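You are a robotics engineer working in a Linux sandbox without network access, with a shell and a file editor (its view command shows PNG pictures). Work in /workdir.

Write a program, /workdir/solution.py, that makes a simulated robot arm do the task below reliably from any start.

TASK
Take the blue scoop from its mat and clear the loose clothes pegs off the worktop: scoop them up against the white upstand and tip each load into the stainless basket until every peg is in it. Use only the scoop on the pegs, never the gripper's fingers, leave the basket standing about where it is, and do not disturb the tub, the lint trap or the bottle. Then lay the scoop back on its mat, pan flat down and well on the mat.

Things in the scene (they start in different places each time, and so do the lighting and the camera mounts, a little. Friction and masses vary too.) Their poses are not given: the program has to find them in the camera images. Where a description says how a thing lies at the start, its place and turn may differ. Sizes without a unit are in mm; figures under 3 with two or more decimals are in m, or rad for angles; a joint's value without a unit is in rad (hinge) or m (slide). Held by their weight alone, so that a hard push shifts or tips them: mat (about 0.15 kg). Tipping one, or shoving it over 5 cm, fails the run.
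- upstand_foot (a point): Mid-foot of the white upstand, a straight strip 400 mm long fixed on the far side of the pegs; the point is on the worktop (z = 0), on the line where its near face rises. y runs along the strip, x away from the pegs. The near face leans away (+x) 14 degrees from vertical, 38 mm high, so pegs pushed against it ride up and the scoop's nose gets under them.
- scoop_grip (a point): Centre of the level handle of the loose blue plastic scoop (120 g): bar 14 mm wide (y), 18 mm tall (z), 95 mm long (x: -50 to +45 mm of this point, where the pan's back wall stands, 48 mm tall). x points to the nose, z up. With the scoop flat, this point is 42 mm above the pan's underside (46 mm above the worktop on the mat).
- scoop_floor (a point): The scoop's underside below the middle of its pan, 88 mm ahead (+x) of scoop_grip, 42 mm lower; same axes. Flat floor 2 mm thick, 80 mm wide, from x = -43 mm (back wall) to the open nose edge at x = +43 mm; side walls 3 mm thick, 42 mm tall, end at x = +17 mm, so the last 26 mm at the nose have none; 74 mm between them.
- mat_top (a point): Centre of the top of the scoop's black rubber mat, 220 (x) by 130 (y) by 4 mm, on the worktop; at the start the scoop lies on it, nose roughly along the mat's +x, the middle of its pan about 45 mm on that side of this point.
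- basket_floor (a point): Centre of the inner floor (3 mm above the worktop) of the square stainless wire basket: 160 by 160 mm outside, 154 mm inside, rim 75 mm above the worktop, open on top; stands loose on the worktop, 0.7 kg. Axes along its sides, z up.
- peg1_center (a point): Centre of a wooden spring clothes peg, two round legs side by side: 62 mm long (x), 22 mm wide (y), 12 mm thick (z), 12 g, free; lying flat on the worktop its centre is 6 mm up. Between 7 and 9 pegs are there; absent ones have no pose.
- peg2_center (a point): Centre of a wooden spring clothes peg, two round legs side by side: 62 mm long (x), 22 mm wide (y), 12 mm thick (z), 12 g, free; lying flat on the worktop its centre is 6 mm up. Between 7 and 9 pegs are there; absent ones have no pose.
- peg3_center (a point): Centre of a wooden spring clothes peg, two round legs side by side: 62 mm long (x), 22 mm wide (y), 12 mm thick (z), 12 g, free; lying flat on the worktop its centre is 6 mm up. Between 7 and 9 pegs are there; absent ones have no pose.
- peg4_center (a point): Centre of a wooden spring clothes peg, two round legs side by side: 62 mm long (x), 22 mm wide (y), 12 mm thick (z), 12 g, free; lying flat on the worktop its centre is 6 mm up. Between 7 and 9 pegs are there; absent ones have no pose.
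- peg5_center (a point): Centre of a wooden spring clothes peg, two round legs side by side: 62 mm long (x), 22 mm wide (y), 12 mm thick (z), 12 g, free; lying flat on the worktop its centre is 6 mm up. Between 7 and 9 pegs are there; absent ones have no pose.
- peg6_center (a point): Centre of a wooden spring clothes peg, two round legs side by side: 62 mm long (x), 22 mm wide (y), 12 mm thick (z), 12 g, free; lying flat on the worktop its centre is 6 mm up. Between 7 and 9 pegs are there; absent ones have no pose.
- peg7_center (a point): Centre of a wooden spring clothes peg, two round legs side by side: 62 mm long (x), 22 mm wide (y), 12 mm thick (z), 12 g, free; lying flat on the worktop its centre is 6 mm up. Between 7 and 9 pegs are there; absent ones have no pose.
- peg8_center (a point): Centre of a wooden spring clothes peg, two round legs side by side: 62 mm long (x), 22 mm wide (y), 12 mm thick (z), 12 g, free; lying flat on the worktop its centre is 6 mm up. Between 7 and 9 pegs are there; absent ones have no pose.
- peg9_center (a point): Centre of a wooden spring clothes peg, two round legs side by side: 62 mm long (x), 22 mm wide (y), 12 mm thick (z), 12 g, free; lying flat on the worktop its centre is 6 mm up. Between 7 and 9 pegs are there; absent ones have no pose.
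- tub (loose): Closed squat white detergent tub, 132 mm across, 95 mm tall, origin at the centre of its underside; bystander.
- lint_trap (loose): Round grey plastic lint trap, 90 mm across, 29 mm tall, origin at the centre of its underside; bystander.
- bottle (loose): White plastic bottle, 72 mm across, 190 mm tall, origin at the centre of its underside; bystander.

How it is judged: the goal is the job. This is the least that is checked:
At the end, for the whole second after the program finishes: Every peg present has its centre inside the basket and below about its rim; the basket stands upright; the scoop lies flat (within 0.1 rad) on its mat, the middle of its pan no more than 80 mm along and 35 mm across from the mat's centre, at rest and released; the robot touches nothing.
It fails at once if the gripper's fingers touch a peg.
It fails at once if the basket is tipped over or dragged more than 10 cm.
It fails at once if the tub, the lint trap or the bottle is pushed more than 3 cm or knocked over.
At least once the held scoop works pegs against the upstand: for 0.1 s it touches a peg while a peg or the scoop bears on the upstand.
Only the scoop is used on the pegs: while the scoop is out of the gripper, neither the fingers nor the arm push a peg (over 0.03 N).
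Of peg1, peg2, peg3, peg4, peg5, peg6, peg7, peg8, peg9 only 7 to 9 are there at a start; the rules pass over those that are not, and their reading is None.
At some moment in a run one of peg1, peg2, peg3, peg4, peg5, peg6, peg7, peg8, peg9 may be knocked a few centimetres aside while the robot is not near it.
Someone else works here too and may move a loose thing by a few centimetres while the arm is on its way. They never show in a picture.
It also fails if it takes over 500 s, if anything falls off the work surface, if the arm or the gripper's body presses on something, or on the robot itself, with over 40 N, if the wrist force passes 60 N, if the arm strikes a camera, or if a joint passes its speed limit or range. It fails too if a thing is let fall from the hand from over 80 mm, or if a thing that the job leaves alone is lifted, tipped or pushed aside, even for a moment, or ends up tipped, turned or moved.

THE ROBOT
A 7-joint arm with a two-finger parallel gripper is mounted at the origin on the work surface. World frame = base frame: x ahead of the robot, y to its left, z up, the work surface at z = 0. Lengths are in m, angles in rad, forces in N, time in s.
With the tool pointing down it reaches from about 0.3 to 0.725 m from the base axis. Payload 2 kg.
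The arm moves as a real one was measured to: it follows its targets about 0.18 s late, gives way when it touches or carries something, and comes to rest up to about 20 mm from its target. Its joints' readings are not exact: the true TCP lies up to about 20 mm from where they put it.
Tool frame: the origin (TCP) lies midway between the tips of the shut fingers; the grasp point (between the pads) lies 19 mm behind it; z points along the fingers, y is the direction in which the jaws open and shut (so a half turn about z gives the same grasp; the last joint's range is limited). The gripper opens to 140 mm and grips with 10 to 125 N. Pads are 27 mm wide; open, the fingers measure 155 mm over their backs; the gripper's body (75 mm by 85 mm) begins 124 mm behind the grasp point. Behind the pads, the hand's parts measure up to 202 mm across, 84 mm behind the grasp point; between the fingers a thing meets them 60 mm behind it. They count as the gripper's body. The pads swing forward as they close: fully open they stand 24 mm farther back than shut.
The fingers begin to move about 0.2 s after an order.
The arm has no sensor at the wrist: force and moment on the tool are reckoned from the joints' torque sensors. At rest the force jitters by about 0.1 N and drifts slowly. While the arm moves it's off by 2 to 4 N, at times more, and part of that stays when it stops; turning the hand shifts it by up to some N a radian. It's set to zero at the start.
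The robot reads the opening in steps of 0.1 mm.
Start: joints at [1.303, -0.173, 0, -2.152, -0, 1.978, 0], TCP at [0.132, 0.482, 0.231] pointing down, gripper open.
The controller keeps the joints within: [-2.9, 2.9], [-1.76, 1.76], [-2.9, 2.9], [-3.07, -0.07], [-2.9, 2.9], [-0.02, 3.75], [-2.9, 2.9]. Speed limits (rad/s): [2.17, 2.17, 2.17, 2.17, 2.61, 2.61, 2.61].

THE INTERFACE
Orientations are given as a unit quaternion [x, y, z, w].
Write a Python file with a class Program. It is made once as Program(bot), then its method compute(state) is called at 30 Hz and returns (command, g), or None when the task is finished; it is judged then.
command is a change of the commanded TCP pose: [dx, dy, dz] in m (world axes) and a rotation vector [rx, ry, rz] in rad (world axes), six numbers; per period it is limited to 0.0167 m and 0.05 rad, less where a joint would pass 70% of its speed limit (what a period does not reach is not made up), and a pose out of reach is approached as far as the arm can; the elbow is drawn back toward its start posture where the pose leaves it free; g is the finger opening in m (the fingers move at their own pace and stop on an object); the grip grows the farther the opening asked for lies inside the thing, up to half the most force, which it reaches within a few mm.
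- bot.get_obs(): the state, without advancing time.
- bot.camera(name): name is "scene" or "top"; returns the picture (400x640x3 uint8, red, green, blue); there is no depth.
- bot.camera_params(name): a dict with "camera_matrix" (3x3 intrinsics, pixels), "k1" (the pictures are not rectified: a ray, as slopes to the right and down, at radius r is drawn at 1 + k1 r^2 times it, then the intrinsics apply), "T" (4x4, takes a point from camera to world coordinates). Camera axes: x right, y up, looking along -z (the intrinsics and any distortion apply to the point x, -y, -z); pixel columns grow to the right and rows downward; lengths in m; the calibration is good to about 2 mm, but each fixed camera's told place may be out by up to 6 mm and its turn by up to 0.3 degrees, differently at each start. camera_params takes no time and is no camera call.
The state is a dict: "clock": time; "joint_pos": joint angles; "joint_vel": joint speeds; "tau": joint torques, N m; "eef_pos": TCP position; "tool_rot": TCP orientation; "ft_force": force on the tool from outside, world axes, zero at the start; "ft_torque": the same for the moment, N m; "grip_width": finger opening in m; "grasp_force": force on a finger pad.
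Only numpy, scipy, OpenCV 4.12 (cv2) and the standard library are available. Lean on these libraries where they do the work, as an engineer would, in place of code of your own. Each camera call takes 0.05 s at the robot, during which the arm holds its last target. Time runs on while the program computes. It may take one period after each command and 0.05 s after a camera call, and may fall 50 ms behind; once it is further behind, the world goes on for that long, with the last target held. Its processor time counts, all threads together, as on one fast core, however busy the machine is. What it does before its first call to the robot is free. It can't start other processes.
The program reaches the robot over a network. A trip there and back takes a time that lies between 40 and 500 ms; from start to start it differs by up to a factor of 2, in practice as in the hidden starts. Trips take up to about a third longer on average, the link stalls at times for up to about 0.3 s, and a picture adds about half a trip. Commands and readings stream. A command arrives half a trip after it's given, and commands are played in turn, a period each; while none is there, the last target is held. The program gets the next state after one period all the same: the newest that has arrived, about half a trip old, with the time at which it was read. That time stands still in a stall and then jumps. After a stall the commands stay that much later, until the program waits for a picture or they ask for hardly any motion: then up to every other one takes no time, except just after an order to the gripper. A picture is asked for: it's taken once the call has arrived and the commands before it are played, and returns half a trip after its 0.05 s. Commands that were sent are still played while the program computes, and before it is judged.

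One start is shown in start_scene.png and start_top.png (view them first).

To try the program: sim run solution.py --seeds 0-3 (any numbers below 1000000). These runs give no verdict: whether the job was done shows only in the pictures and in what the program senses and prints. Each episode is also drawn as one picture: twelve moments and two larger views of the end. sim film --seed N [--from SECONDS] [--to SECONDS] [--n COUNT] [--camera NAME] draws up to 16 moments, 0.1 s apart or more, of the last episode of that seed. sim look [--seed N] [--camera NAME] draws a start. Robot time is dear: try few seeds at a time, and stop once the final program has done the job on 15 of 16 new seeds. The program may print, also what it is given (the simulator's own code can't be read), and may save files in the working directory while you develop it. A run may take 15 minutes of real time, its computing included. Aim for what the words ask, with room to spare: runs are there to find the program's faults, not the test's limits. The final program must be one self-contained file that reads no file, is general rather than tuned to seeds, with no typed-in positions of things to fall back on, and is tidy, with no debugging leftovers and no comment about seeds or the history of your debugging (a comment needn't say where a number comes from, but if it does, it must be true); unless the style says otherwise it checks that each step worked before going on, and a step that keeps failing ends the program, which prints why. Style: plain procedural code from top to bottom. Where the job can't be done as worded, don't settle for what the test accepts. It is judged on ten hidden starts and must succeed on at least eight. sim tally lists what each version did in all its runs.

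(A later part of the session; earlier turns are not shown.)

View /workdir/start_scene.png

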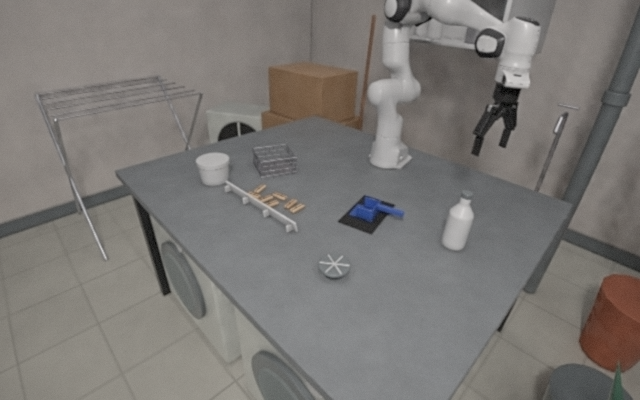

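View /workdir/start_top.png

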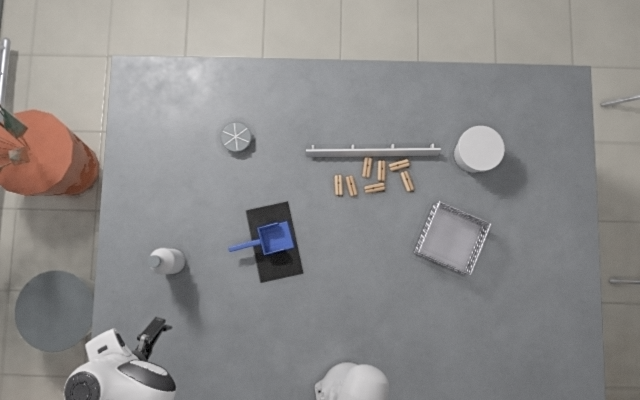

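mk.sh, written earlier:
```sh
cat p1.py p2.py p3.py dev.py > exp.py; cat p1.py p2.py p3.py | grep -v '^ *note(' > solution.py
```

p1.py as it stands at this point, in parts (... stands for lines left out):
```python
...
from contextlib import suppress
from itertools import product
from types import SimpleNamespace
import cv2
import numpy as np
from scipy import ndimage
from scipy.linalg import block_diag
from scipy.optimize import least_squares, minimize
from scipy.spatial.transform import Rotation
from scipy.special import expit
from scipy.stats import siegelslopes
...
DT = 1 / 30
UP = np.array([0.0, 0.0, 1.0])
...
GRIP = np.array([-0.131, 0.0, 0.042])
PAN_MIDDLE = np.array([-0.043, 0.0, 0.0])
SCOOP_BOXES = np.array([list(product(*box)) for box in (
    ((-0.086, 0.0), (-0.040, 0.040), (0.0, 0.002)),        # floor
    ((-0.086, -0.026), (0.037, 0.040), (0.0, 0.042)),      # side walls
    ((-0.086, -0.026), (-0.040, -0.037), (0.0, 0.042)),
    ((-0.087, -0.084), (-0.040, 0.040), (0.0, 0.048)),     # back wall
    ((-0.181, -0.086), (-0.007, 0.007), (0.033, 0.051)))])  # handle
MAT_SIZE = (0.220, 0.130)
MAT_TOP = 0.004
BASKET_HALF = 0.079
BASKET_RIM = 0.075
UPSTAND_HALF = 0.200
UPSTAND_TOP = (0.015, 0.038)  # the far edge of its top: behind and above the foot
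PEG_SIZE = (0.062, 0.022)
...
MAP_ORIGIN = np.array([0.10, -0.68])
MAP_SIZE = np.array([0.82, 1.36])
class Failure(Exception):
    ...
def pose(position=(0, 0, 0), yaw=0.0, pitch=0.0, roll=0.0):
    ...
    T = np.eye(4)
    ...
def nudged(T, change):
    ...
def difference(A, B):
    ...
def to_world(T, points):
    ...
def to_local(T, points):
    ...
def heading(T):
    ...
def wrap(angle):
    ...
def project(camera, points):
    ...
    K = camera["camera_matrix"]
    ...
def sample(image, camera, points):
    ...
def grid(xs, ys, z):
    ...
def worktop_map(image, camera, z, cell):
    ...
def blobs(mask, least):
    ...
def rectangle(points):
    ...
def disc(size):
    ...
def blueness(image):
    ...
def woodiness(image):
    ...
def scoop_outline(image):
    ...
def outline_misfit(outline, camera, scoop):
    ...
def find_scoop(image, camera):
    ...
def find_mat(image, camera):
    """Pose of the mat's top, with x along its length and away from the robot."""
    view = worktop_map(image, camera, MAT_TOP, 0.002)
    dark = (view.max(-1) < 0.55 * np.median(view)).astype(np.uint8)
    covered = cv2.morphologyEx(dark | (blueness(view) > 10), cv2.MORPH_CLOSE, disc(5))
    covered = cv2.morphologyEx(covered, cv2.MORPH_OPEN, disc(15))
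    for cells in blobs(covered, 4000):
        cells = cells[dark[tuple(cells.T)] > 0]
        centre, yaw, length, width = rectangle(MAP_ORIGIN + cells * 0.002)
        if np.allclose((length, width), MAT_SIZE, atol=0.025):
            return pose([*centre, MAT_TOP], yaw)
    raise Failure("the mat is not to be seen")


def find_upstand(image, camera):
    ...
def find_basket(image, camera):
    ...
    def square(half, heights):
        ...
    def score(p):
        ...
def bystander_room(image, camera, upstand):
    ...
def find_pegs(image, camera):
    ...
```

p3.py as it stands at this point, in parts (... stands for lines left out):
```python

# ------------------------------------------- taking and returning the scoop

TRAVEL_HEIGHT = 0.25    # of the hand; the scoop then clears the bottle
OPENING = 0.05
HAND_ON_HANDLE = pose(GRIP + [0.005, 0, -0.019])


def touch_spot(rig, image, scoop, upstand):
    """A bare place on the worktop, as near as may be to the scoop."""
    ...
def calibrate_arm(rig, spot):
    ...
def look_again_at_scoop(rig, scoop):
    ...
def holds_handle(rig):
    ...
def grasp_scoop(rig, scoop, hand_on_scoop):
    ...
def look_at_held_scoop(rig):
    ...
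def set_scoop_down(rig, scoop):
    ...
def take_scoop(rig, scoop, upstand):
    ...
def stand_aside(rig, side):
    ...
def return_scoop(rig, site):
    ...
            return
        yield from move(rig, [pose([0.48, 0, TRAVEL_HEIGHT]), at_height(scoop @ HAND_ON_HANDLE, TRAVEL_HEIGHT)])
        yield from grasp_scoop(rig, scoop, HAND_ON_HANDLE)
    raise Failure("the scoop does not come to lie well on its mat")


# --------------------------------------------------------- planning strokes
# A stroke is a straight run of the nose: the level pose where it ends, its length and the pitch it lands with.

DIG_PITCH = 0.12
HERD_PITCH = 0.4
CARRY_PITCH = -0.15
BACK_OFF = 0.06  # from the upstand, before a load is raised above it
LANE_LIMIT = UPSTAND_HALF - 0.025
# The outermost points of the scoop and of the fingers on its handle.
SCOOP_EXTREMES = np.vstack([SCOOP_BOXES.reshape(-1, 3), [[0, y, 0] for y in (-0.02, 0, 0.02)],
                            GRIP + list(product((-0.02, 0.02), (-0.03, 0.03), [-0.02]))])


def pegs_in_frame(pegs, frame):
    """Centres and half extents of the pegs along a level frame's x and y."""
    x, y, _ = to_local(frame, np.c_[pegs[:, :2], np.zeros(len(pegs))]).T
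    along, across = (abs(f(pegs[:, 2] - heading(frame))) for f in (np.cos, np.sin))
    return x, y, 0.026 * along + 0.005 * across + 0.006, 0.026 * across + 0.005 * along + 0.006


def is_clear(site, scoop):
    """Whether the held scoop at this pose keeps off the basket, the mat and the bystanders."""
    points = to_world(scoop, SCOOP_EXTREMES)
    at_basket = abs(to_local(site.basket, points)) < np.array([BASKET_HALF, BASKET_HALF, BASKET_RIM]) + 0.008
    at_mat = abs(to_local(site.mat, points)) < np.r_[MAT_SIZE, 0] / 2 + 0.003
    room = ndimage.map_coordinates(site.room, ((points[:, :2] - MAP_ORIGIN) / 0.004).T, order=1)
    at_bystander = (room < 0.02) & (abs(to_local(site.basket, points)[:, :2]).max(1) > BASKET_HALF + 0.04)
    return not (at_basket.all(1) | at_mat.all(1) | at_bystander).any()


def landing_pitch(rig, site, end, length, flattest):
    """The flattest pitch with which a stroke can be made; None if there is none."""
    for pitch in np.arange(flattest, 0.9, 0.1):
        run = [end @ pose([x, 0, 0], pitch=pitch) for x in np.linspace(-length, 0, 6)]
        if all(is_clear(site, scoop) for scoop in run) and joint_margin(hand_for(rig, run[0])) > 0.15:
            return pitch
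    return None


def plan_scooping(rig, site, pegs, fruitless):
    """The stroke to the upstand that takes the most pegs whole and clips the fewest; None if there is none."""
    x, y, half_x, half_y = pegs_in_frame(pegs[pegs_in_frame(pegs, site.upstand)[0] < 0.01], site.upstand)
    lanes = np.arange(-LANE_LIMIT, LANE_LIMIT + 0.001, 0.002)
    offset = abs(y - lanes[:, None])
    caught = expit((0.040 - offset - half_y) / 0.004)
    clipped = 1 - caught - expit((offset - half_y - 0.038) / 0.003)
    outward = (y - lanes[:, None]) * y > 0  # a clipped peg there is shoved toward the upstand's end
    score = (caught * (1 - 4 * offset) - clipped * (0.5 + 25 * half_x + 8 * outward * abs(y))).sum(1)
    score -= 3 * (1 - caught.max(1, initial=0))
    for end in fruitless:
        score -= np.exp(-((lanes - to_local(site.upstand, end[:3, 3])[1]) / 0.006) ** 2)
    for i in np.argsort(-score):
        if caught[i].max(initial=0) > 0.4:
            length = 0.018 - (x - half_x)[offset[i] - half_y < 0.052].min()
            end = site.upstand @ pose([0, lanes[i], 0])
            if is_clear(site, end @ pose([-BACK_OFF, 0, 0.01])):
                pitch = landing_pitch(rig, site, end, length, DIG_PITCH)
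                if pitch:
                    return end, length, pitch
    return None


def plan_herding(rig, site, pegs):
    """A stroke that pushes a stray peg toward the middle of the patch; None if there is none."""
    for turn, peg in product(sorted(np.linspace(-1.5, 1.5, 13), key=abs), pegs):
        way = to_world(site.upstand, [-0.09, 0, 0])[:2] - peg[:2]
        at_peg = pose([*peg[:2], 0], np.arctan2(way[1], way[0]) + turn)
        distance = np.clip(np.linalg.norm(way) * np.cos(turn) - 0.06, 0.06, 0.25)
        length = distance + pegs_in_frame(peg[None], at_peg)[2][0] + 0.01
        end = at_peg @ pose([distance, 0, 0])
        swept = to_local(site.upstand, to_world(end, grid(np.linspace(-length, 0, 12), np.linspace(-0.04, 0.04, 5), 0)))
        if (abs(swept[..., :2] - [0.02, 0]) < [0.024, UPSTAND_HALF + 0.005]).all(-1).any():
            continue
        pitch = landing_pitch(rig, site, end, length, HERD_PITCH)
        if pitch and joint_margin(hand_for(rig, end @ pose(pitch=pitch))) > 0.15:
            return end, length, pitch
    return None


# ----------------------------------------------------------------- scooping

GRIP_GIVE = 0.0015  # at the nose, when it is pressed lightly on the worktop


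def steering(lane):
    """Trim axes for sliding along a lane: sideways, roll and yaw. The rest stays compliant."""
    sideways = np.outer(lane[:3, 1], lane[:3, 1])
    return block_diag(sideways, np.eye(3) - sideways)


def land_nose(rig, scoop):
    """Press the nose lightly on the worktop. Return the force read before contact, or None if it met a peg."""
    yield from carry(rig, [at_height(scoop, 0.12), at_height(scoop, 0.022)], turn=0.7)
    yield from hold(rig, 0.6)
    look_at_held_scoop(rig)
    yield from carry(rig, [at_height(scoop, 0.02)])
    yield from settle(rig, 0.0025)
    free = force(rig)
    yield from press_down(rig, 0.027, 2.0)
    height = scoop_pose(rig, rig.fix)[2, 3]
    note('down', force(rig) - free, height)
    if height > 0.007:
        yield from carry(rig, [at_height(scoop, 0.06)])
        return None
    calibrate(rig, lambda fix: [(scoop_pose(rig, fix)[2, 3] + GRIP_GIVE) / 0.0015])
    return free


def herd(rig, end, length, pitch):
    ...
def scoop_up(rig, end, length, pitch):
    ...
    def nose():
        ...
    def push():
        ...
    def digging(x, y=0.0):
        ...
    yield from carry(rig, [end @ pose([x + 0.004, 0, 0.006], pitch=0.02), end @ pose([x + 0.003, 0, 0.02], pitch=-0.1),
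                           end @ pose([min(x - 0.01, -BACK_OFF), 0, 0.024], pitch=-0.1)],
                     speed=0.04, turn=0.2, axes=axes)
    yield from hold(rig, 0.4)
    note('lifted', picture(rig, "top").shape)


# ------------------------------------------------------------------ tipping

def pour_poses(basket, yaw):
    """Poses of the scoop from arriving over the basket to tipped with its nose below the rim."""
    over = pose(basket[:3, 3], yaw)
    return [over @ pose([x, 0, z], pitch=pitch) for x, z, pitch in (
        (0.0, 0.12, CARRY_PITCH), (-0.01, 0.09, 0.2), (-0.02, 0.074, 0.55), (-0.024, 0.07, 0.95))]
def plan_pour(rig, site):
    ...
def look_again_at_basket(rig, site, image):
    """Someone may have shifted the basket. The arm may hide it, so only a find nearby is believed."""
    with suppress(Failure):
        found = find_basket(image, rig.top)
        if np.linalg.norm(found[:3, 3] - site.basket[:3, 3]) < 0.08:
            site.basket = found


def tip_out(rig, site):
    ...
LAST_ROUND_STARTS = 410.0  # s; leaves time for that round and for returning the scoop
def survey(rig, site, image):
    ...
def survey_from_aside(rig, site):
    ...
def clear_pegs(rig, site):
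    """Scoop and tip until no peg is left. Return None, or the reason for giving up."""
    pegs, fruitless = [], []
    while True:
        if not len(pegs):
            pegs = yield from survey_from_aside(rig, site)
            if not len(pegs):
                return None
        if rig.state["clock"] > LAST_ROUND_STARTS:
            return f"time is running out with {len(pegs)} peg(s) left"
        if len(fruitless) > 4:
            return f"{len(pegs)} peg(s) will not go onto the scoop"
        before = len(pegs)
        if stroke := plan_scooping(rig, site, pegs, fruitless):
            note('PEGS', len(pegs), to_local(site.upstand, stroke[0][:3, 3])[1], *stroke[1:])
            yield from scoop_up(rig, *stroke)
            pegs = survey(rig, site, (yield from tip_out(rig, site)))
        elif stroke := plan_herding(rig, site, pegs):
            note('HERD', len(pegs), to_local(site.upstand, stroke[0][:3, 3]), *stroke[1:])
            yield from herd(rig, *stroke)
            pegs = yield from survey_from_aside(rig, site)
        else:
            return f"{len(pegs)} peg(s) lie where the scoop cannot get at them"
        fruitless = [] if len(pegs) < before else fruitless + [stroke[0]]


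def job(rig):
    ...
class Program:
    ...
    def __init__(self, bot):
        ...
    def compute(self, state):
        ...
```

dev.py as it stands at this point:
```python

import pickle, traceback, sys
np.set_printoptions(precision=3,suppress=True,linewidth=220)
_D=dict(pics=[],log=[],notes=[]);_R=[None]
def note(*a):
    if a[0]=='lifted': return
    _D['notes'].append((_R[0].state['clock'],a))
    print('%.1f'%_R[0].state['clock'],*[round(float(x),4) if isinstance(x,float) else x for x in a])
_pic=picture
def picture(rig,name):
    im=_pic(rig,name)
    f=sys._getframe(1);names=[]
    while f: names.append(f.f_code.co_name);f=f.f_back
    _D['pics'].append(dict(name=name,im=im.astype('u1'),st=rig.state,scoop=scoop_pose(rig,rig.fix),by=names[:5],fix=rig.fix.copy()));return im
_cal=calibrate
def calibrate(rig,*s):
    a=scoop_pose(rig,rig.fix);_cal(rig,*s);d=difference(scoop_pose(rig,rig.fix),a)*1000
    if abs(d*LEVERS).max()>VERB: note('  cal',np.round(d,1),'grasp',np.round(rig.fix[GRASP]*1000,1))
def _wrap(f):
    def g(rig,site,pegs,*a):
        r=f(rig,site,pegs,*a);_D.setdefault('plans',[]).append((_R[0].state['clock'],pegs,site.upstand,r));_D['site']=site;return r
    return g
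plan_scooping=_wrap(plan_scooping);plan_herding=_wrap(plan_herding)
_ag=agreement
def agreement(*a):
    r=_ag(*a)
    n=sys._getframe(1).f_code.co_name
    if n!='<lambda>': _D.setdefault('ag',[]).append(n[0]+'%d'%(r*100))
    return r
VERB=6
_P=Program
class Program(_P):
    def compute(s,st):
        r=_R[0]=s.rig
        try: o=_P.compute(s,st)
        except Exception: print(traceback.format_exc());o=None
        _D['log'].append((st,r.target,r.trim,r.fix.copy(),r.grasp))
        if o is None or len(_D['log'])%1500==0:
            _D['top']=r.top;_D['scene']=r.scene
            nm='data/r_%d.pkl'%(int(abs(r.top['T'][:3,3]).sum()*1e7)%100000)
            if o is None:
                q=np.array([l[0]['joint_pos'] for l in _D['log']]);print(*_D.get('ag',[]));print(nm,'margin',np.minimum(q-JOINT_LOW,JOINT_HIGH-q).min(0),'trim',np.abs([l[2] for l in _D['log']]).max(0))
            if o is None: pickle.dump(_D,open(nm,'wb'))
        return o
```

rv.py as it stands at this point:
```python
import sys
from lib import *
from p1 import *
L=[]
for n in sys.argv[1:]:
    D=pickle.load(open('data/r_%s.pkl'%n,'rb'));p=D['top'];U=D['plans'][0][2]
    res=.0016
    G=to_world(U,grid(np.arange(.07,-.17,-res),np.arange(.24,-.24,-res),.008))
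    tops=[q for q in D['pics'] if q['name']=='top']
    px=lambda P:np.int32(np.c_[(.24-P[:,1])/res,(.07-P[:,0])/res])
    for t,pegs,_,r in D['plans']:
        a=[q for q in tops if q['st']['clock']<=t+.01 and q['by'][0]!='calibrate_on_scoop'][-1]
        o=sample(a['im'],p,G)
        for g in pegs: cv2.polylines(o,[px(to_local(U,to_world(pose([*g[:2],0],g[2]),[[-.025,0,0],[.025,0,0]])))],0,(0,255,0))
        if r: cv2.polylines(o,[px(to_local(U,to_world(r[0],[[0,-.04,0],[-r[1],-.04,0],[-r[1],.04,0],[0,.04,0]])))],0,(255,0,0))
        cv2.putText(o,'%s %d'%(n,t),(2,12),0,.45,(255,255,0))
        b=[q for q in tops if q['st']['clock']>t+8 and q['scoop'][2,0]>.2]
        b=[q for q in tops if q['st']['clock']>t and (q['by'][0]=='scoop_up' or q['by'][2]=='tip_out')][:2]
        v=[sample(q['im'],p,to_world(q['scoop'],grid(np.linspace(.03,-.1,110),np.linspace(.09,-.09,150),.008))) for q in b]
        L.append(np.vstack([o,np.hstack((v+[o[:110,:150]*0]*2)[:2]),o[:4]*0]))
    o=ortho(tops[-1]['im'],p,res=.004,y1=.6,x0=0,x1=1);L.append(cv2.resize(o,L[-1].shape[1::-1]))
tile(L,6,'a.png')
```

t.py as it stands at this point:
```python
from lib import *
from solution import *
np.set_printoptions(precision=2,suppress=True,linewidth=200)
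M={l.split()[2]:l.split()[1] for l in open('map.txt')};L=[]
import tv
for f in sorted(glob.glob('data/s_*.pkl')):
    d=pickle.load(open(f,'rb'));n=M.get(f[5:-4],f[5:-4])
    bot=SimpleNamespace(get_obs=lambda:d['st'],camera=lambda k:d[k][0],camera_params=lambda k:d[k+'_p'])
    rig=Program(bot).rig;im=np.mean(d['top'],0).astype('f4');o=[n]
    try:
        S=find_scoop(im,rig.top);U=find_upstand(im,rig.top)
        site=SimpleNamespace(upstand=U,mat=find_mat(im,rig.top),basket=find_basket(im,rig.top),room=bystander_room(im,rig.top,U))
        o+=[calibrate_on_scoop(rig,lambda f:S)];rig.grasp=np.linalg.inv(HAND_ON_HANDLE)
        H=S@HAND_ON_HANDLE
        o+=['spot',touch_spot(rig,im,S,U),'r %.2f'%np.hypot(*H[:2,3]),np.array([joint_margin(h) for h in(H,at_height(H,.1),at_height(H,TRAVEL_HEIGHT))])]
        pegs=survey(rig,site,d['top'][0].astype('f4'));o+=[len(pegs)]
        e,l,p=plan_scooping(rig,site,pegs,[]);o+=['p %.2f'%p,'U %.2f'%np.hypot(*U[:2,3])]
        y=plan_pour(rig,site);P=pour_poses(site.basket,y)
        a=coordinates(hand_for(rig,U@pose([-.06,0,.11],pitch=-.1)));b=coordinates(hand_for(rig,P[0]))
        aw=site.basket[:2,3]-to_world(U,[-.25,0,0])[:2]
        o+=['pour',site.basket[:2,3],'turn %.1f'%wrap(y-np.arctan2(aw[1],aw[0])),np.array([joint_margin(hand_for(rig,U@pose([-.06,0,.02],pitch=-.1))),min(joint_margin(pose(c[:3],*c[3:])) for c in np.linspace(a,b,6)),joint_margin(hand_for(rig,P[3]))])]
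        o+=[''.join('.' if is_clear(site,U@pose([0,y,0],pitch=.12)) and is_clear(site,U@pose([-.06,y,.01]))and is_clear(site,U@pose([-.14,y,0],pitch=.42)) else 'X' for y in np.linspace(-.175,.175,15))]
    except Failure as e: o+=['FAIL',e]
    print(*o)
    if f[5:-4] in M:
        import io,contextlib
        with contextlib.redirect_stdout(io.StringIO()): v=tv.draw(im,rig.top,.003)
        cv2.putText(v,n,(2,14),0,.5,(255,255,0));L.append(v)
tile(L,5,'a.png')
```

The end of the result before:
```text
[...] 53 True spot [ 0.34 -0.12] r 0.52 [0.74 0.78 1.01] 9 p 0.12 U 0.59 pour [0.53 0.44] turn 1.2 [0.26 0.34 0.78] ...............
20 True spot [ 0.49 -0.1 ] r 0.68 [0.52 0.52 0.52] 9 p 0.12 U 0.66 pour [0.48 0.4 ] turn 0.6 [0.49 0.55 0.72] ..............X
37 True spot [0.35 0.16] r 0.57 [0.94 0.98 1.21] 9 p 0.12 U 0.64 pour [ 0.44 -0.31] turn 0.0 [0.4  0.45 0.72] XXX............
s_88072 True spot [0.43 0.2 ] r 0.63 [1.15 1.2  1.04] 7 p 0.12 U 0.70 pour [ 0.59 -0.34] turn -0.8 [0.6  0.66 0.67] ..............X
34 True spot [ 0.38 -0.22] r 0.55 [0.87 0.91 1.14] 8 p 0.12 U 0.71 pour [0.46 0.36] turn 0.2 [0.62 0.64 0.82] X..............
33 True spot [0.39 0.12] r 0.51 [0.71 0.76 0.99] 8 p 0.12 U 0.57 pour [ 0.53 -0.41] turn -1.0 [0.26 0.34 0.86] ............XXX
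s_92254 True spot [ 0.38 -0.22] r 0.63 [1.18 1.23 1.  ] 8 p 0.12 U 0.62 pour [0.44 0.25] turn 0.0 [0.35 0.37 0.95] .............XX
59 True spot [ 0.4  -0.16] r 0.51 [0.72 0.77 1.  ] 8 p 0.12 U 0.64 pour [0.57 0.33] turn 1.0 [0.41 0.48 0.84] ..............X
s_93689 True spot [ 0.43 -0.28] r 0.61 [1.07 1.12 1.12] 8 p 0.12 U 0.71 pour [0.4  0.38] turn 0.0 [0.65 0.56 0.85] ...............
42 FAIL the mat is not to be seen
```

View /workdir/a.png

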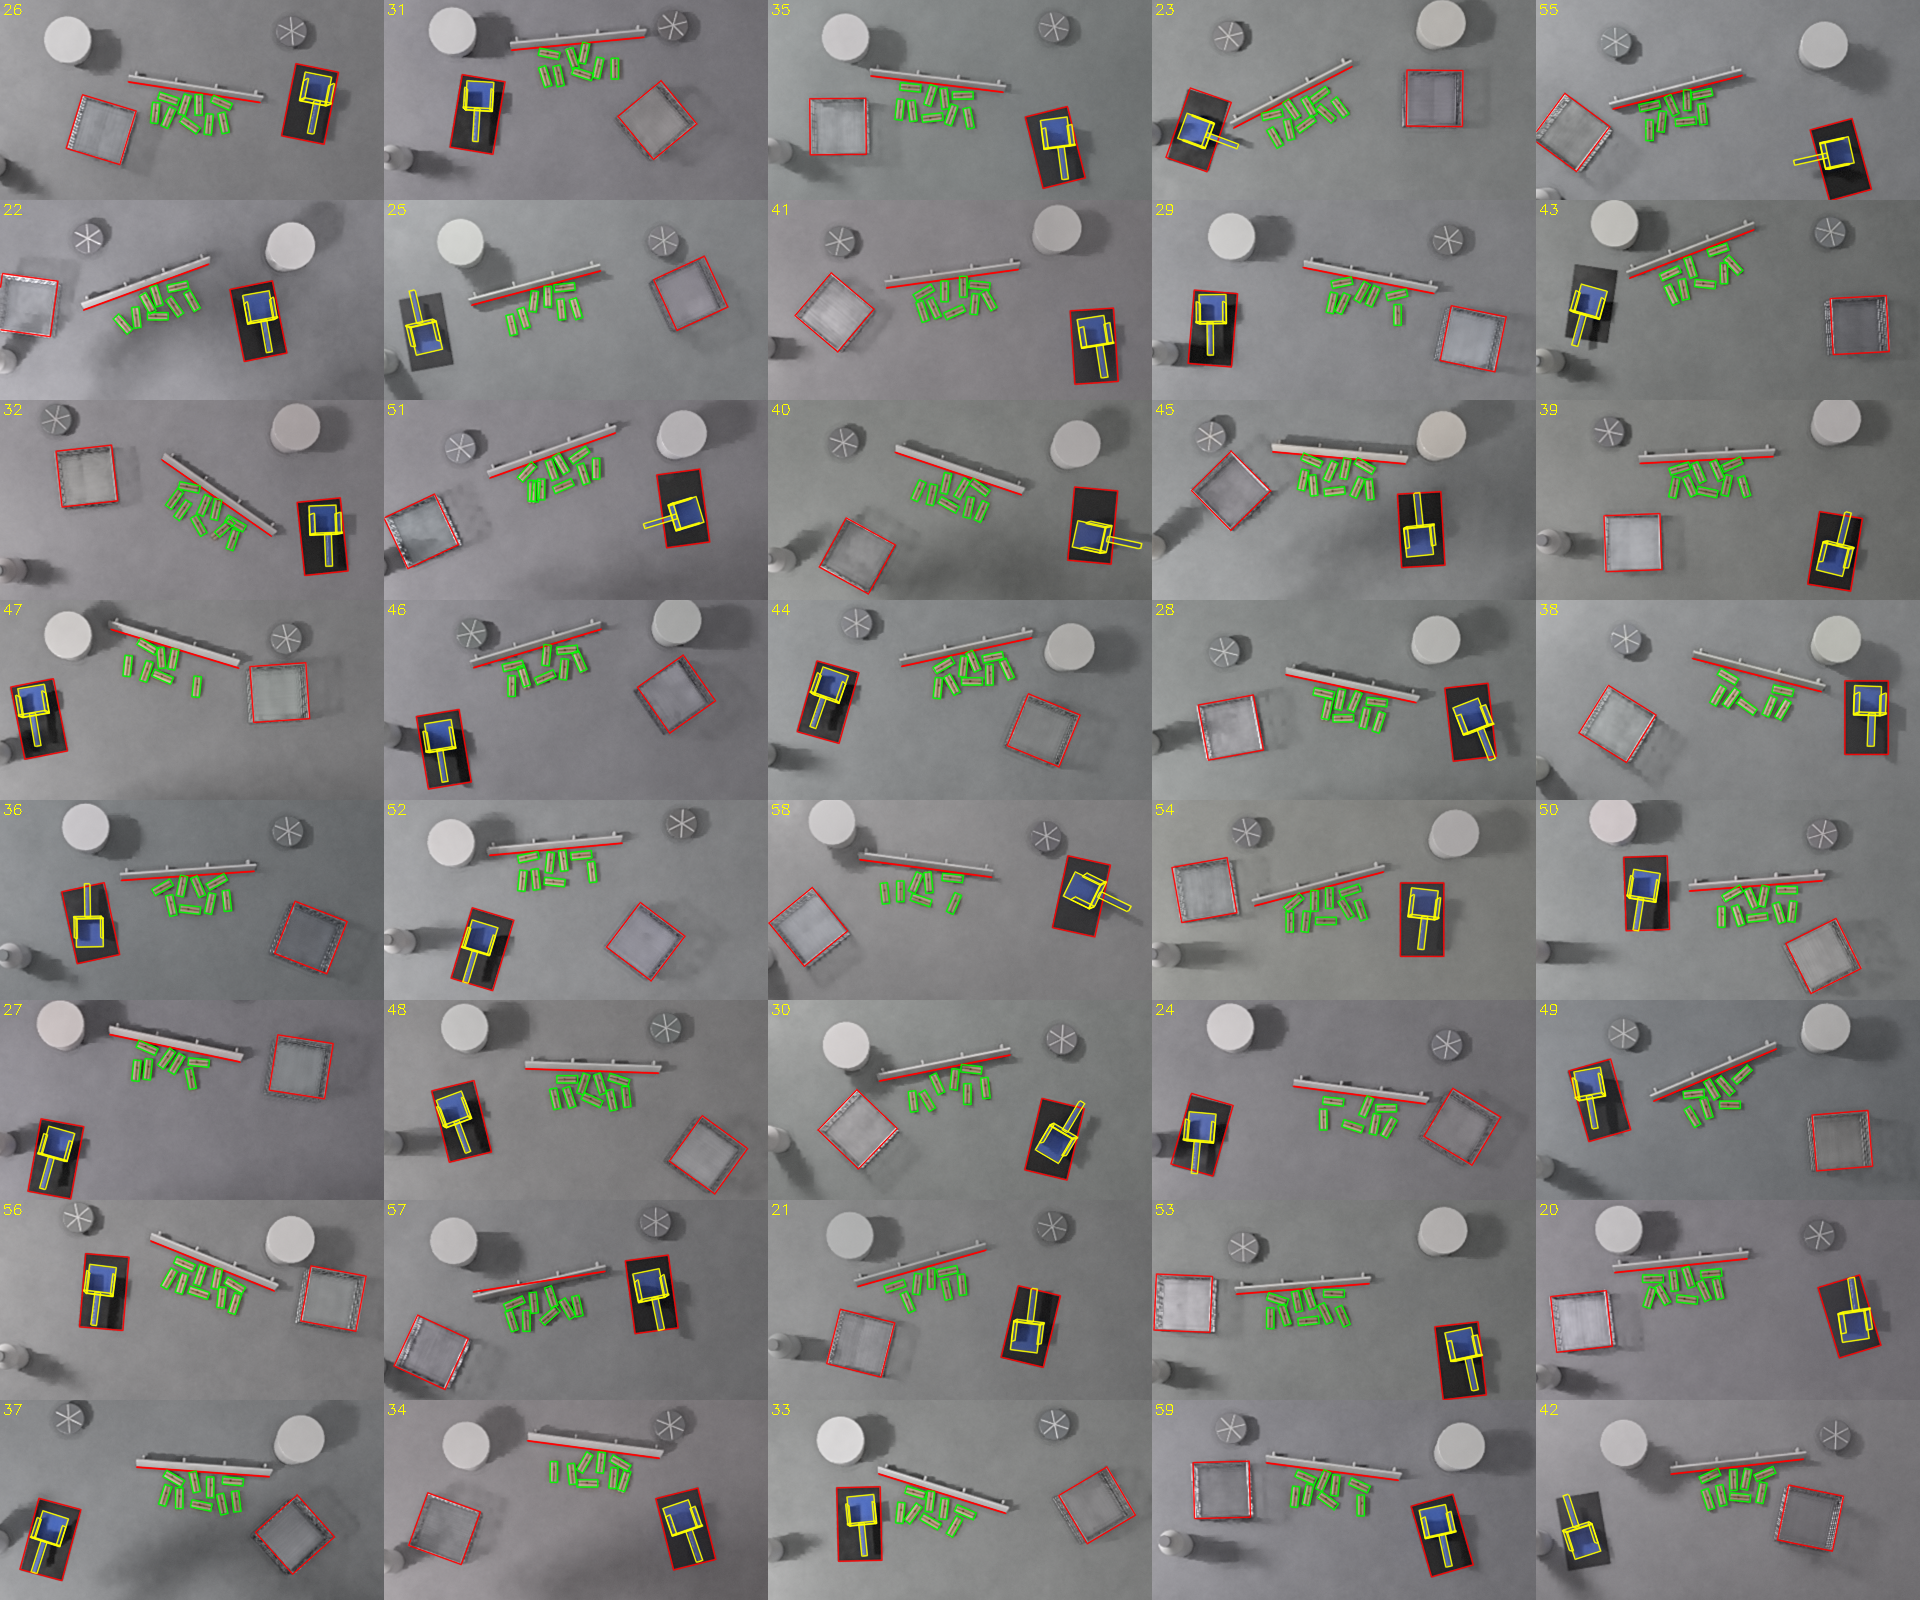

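```bash
cd /workdir; python3 - <<'E'
s=open('p1.py').read()
a=s.index('    dark = (view.max');b=s.index('    raise Failure("the mat is not')
s=s[:a]+'''    brightness, blue = view.max(-1) / np.median(view), blueness(view) > 10
    for level in (0.55, 0.65, 0.45, 0.75, 0.35, 0.85):  # glare lightens the mat, shadows darken the worktop
        dark = ((brightness < level) & ~blue).astype(np.uint8)
        covered = cv2.morphologyEx(cv2.morphologyEx(dark | blue, cv2.MORPH_CLOSE, disc(5)), cv2.MORPH_OPEN, disc(15))
        for cells in blobs(covered, 4000):
            cells = cells[dark[tuple(cells.T)] > 0]
            if len(cells) > 2000:
                centre, yaw, length, width = rectangle(MAP_ORIGIN + cells * 0.002)
                if np.allclose((length, width), MAT_SIZE, atol=0.012):
                    return pose([*centre, MAT_TOP], yaw)
'''+s[b:]
open('p1.py','w').write(s)
s=open('p3.py').read()
s=s.replace("TRAVEL_HEIGHT = 0.25    #","TRAVEL_HEIGHT = 0.27  #")
s=s.replace('''# A stroke is a straight run of the nose: the level pose where it ends, its length and the pitch it lands with.
''','''# A stroke is a straight run of the nose: `end`, the level pose where it stops, its `length`, and its `pitches`
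# on landing and at the end. A scooping stroke also has a `departure`: poses relative to `end`.
''')
s=s.replace("BACK_OFF = 0.06  # from the upstand, before a load is raised above it\n","")
a=s.index('SCOOP_EXTREMES = ');b=s.index('def pegs_in_frame')
s=s[:a]+'''SCOOP_EXTREMES = np.array([*product(np.linspace(-0.086, 0, 5), np.linspace(-0.04, 0.04, 5), [0.0]),
                           *product(np.linspace(-0.181, -0.086, 5), (-0.007, 0.007), [0.033]),
                           *product((-0.145, -0.125, -0.105), (-0.025, 0.025), [0.022])])


'''+s[b:]
s=s.replace("BASKET_RIM]) + 0.008","BASKET_RIM]) + 0.012")
a=s.index('def landing_pitch');b=s.index('def plan_scooping')
s=s[:a]+'''def fit_stroke(rig, site, end, length, pitch_pairs):
    """The stroke with the first of these pairs of pitches that is clear and within reach; None if there is none."""
    for pitches in pitch_pairs:
        run = [end @ pose([x, 0, 0], pitch=pitch) for x, pitch in np.linspace((-length, pitches[0]), (0, pitches[1]), 7)]
        if all(is_clear(site, T) for T in run) and all(joint_margin(hand_for(rig, T)) > 0.15 for T in run[::6]):
            return SimpleNamespace(end=end, length=length, pitches=pitches)
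    return None


def plan_departure(site, stroke):
    """How to lean back and leave the upstand; None if there is no room.

    A peg may be leaning on the face. Raised there, it would topple over the top, so the scoop draws back while
    it is low. Where the basket stands behind the handle, the handle swings aside as it does so.
    """
    side, dig = np.sign(to_local(stroke.end, site.basket[:3, 3])[1]), stroke.pitches[1]
    options = [[(0.004, 0, 0.006, 0, dig - 0.1), (0.003, 0, 0.02, 0, -0.1), (-back, 0, 0.026, 0, -0.1)]
               for back in (0.06, 0.04)]
    options += [[(0.004, 0, 0.012, 0, dig - 0.06), (-0.04 * swing, 0, 0.028, side * swing, dig - 0.15),
                 (-0.03 - 0.04 * swing, -0.02 * side * swing, 0.034, side * swing, -0.08)] for swing in (0.25, 0.5, 0.75)]
    for knots in options:
        path = np.vstack([np.linspace(a, b, 4) for a, b in zip(knots, knots[1:])])
        if all(is_clear(site, stroke.end @ pose(point[:3], *point[3:])) for point in path):
            return [pose(knot[:3], *knot[3:]) for knot in knots]
    return None


'''+s[b:]
a=s.index('    for i in np.argsort(-score)');b=s.index('def plan_herding')
s=s[:a]+'''    pitch_pairs = [(dig + extra, dig) for dig in DIG_PITCH + np.array([0, 0.12, 0.24]) for extra in (0, 0.15, 0.3, 0.5)]
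    for i in np.argsort(-score):
        if caught[i].max(initial=0) > 0.4:
            length = 0.018 - (x - half_x)[offset[i] - half_y < 0.052].min()
            stroke = fit_stroke(rig, site, site.upstand @ pose([0, lanes[i], 0]), length, pitch_pairs)
            if stroke and (departure := plan_departure(site, stroke)):
                stroke.departure = departure
                return stroke
    return None


'''+s[b:]
a=s.index('        pitch = landing_pitch(rig, site, end, length, HERD');b=s.index('    return None\n\n\n# ----------------------------------------------------------------- scooping')
s=s[:a]+'''        if stroke := fit_stroke(rig, site, end, length, [(pitch, pitch) for pitch in (0.4, 0.6, 0.2, 0.8)]):
            return stroke
'''+s[b:]
s=s.replace("HERD_PITCH = 0.4\n","")
a=s.index('def herd(');b=s.index('# ------------------------------------------------------------------ tipping')
s=s[:a]+'''def herd(rig, stroke):
    """Push a peg along the worktop with the nose."""
    forward, axes = stroke.end[:3, 0], steering(stroke.end)
    if (yield from land_nose(rig, stroke)) is not None:
        yield from move(rig, [pose(stroke.length * forward) @ rig.target], speed=0.06, axes=axes)
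        yield from move(rig, [pose(0.06 * UP - 0.01 * forward) @ rig.target], speed=0.1, axes=axes)


def scoop_up(rig, stroke):
    """Slide the nose under the pegs until it bears on the upstand, then lean back and draw away."""
    def nose():
        return to_local(stroke.end, scoop_pose(rig, rig.fix)[:3, 3])[0]

    def push():
        return (free - force(rig)) @ stroke.end[:3, 0]

    def digging(x, y=0.0):
        return stroke.end @ pose([x, y, depth], pitch=stroke.pitches[1])

    free = yield from land_nose(rig, stroke)
    if free is None:
        return
    depth = (rig.target @ scoop_in_hand(rig, rig.fix))[2, 3]
    axes = steering(stroke.end)
    yield from carry(rig, [digging(OVERTRAVEL)], speed=0.04, turn=0.25, axes=axes, until=lambda: push() > 9)
    yield from hold(rig, rig.lag, axes)
    note('pushed', nose(), push())
    for side, allowed_gap in ((0.02, 0.004), (-0.02, 0.009), (0.02, 0.009), (-0.02, 0.009)):
        if nose() > -allowed_gap:
            break
        # Friction has locked a peg against the nose: ease off, slide sideways and push again.
        eased = nose() + 0.004
        yield from carry(rig, [digging(eased, side / 2), digging(eased, side)], speed=0.05, axes=NO_AXES)
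        yield from carry(rig, [digging(min(eased + 0.016, OVERTRAVEL), side / 4)], speed=0.04, axes=NO_AXES)
        yield from carry(rig, [digging(OVERTRAVEL)], speed=0.03, axes=NO_AXES, until=lambda: push() > 11)
        yield from hold(rig, rig.lag, axes)
        note(' wiggled', nose(), push())
    reached = stroke.end @ pose([nose(), 0, 0])
    *first, last = stroke.departure
    last = pose([min(0, nose() - 0.01 - last[0, 3]), 0, 0]) @ last  # never forward again after a jam
    yield from carry(rig, [reached @ T for T in first] + [stroke.end @ last], speed=0.04, turn=0.2, axes=axes)
    yield from hold(rig, 0.6)
    note('lifted', picture(rig, "top").shape)


'''+s[b:]
s=s.replace('''def land_nose(rig, scoop):''','def land_nose(rig, stroke):').replace('''None if it met a peg."""
''','''None if it met a peg."""
    scoop = stroke.end @ pose([-stroke.length, 0, 0], pitch=stroke.pitches[0])
''')
s=s.replace("GRIP_GIVE = ","OVERTRAVEL = 0.014  # past the upstand's foot; the arm's give turns it into a push of some newtons\nGRIP_GIVE = ")
s=s.replace("scoop_up(rig, *stroke)","scoop_up(rig, stroke)").replace("herd(rig, *stroke)","herd(rig, stroke)").replace("stroke[0]","stroke.end")
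s=s.replace("[1], *stroke[1:])","[1], stroke.length, np.array(stroke.pitches), heading(stroke.departure[-1]))").replace("*stroke[1:]","stroke.length, stroke.pitches")
s=s.replace("            site.basket = found","            note('basket', found[:2, 3] - site.basket[:2, 3])\n            site.basket = found")
open('p3.py','w').write(s)
s=open('dev.py').read()
s=s.replace("if a[0]=='lifted': return","if a[0]=='lifted' or (a[0]=='basket' and abs(a[1]).max()<.008) or (a[0]=='down' and abs(a[2])<.003): return")
open('dev.py','w').write(s)
s=open('rv.py').read()
s=s.replace("r[0]","r.end").replace("r[1]","r.length").replace("q['by'][2]=='tip_out'","q['by'][0]=='tip_out'")
open('rv.py','w').write(s)
s=open('t.py').read()
s=s.replace("e,l,p=plan_scooping(rig,site,pegs,[]);o+=['p %.2f'%p,","import time;t=time.time();k=plan_scooping(rig,site,pegs,[]);o+=['t %.2f'%(time.time()-t),")
a=s.index("        o+=[''.join");b=s.index("    except Failure")
s=s[:a]+'''        w=''
        for y in np.linspace(-.15,.15,7):
            k=plan_scooping(rig,site,np.array([[*to_world(U,[-.09,y,0])[:2],heading(U)]]),[])
            w+=' X' if not k else ' .' if k.pitches[0]<.13 and abs(heading(k.departure[-1]))<.1 else ' %d%d%d'%(k.pitches[0]*10,k.pitches[1]*10,abs(heading(k.departure[-1]))*10)
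        o=[n,o[o.index('pour')-2],w]
'''+s[b:]
s=s.replace("if f[5:-4] in M:","if n in('57','25','43','42','21','51'):").replace(".003)",".0015)").replace("tile(L,5","tile(L,2")
open('t.py','w').write(s)
E
sh mk.sh; python3 t.py | paste - - 
```

View /workdir/a.png

```text
Traceback (most recent call last):
  File "/workdir/t.py", line 26, in <module>
    o=[n,o[o.index('pour')-2],w]
           ~~~~~~~^^^^^^^^
ValueError: The truth value of an array with more than one element is ambiguous. Use a.any() or a.all()
```

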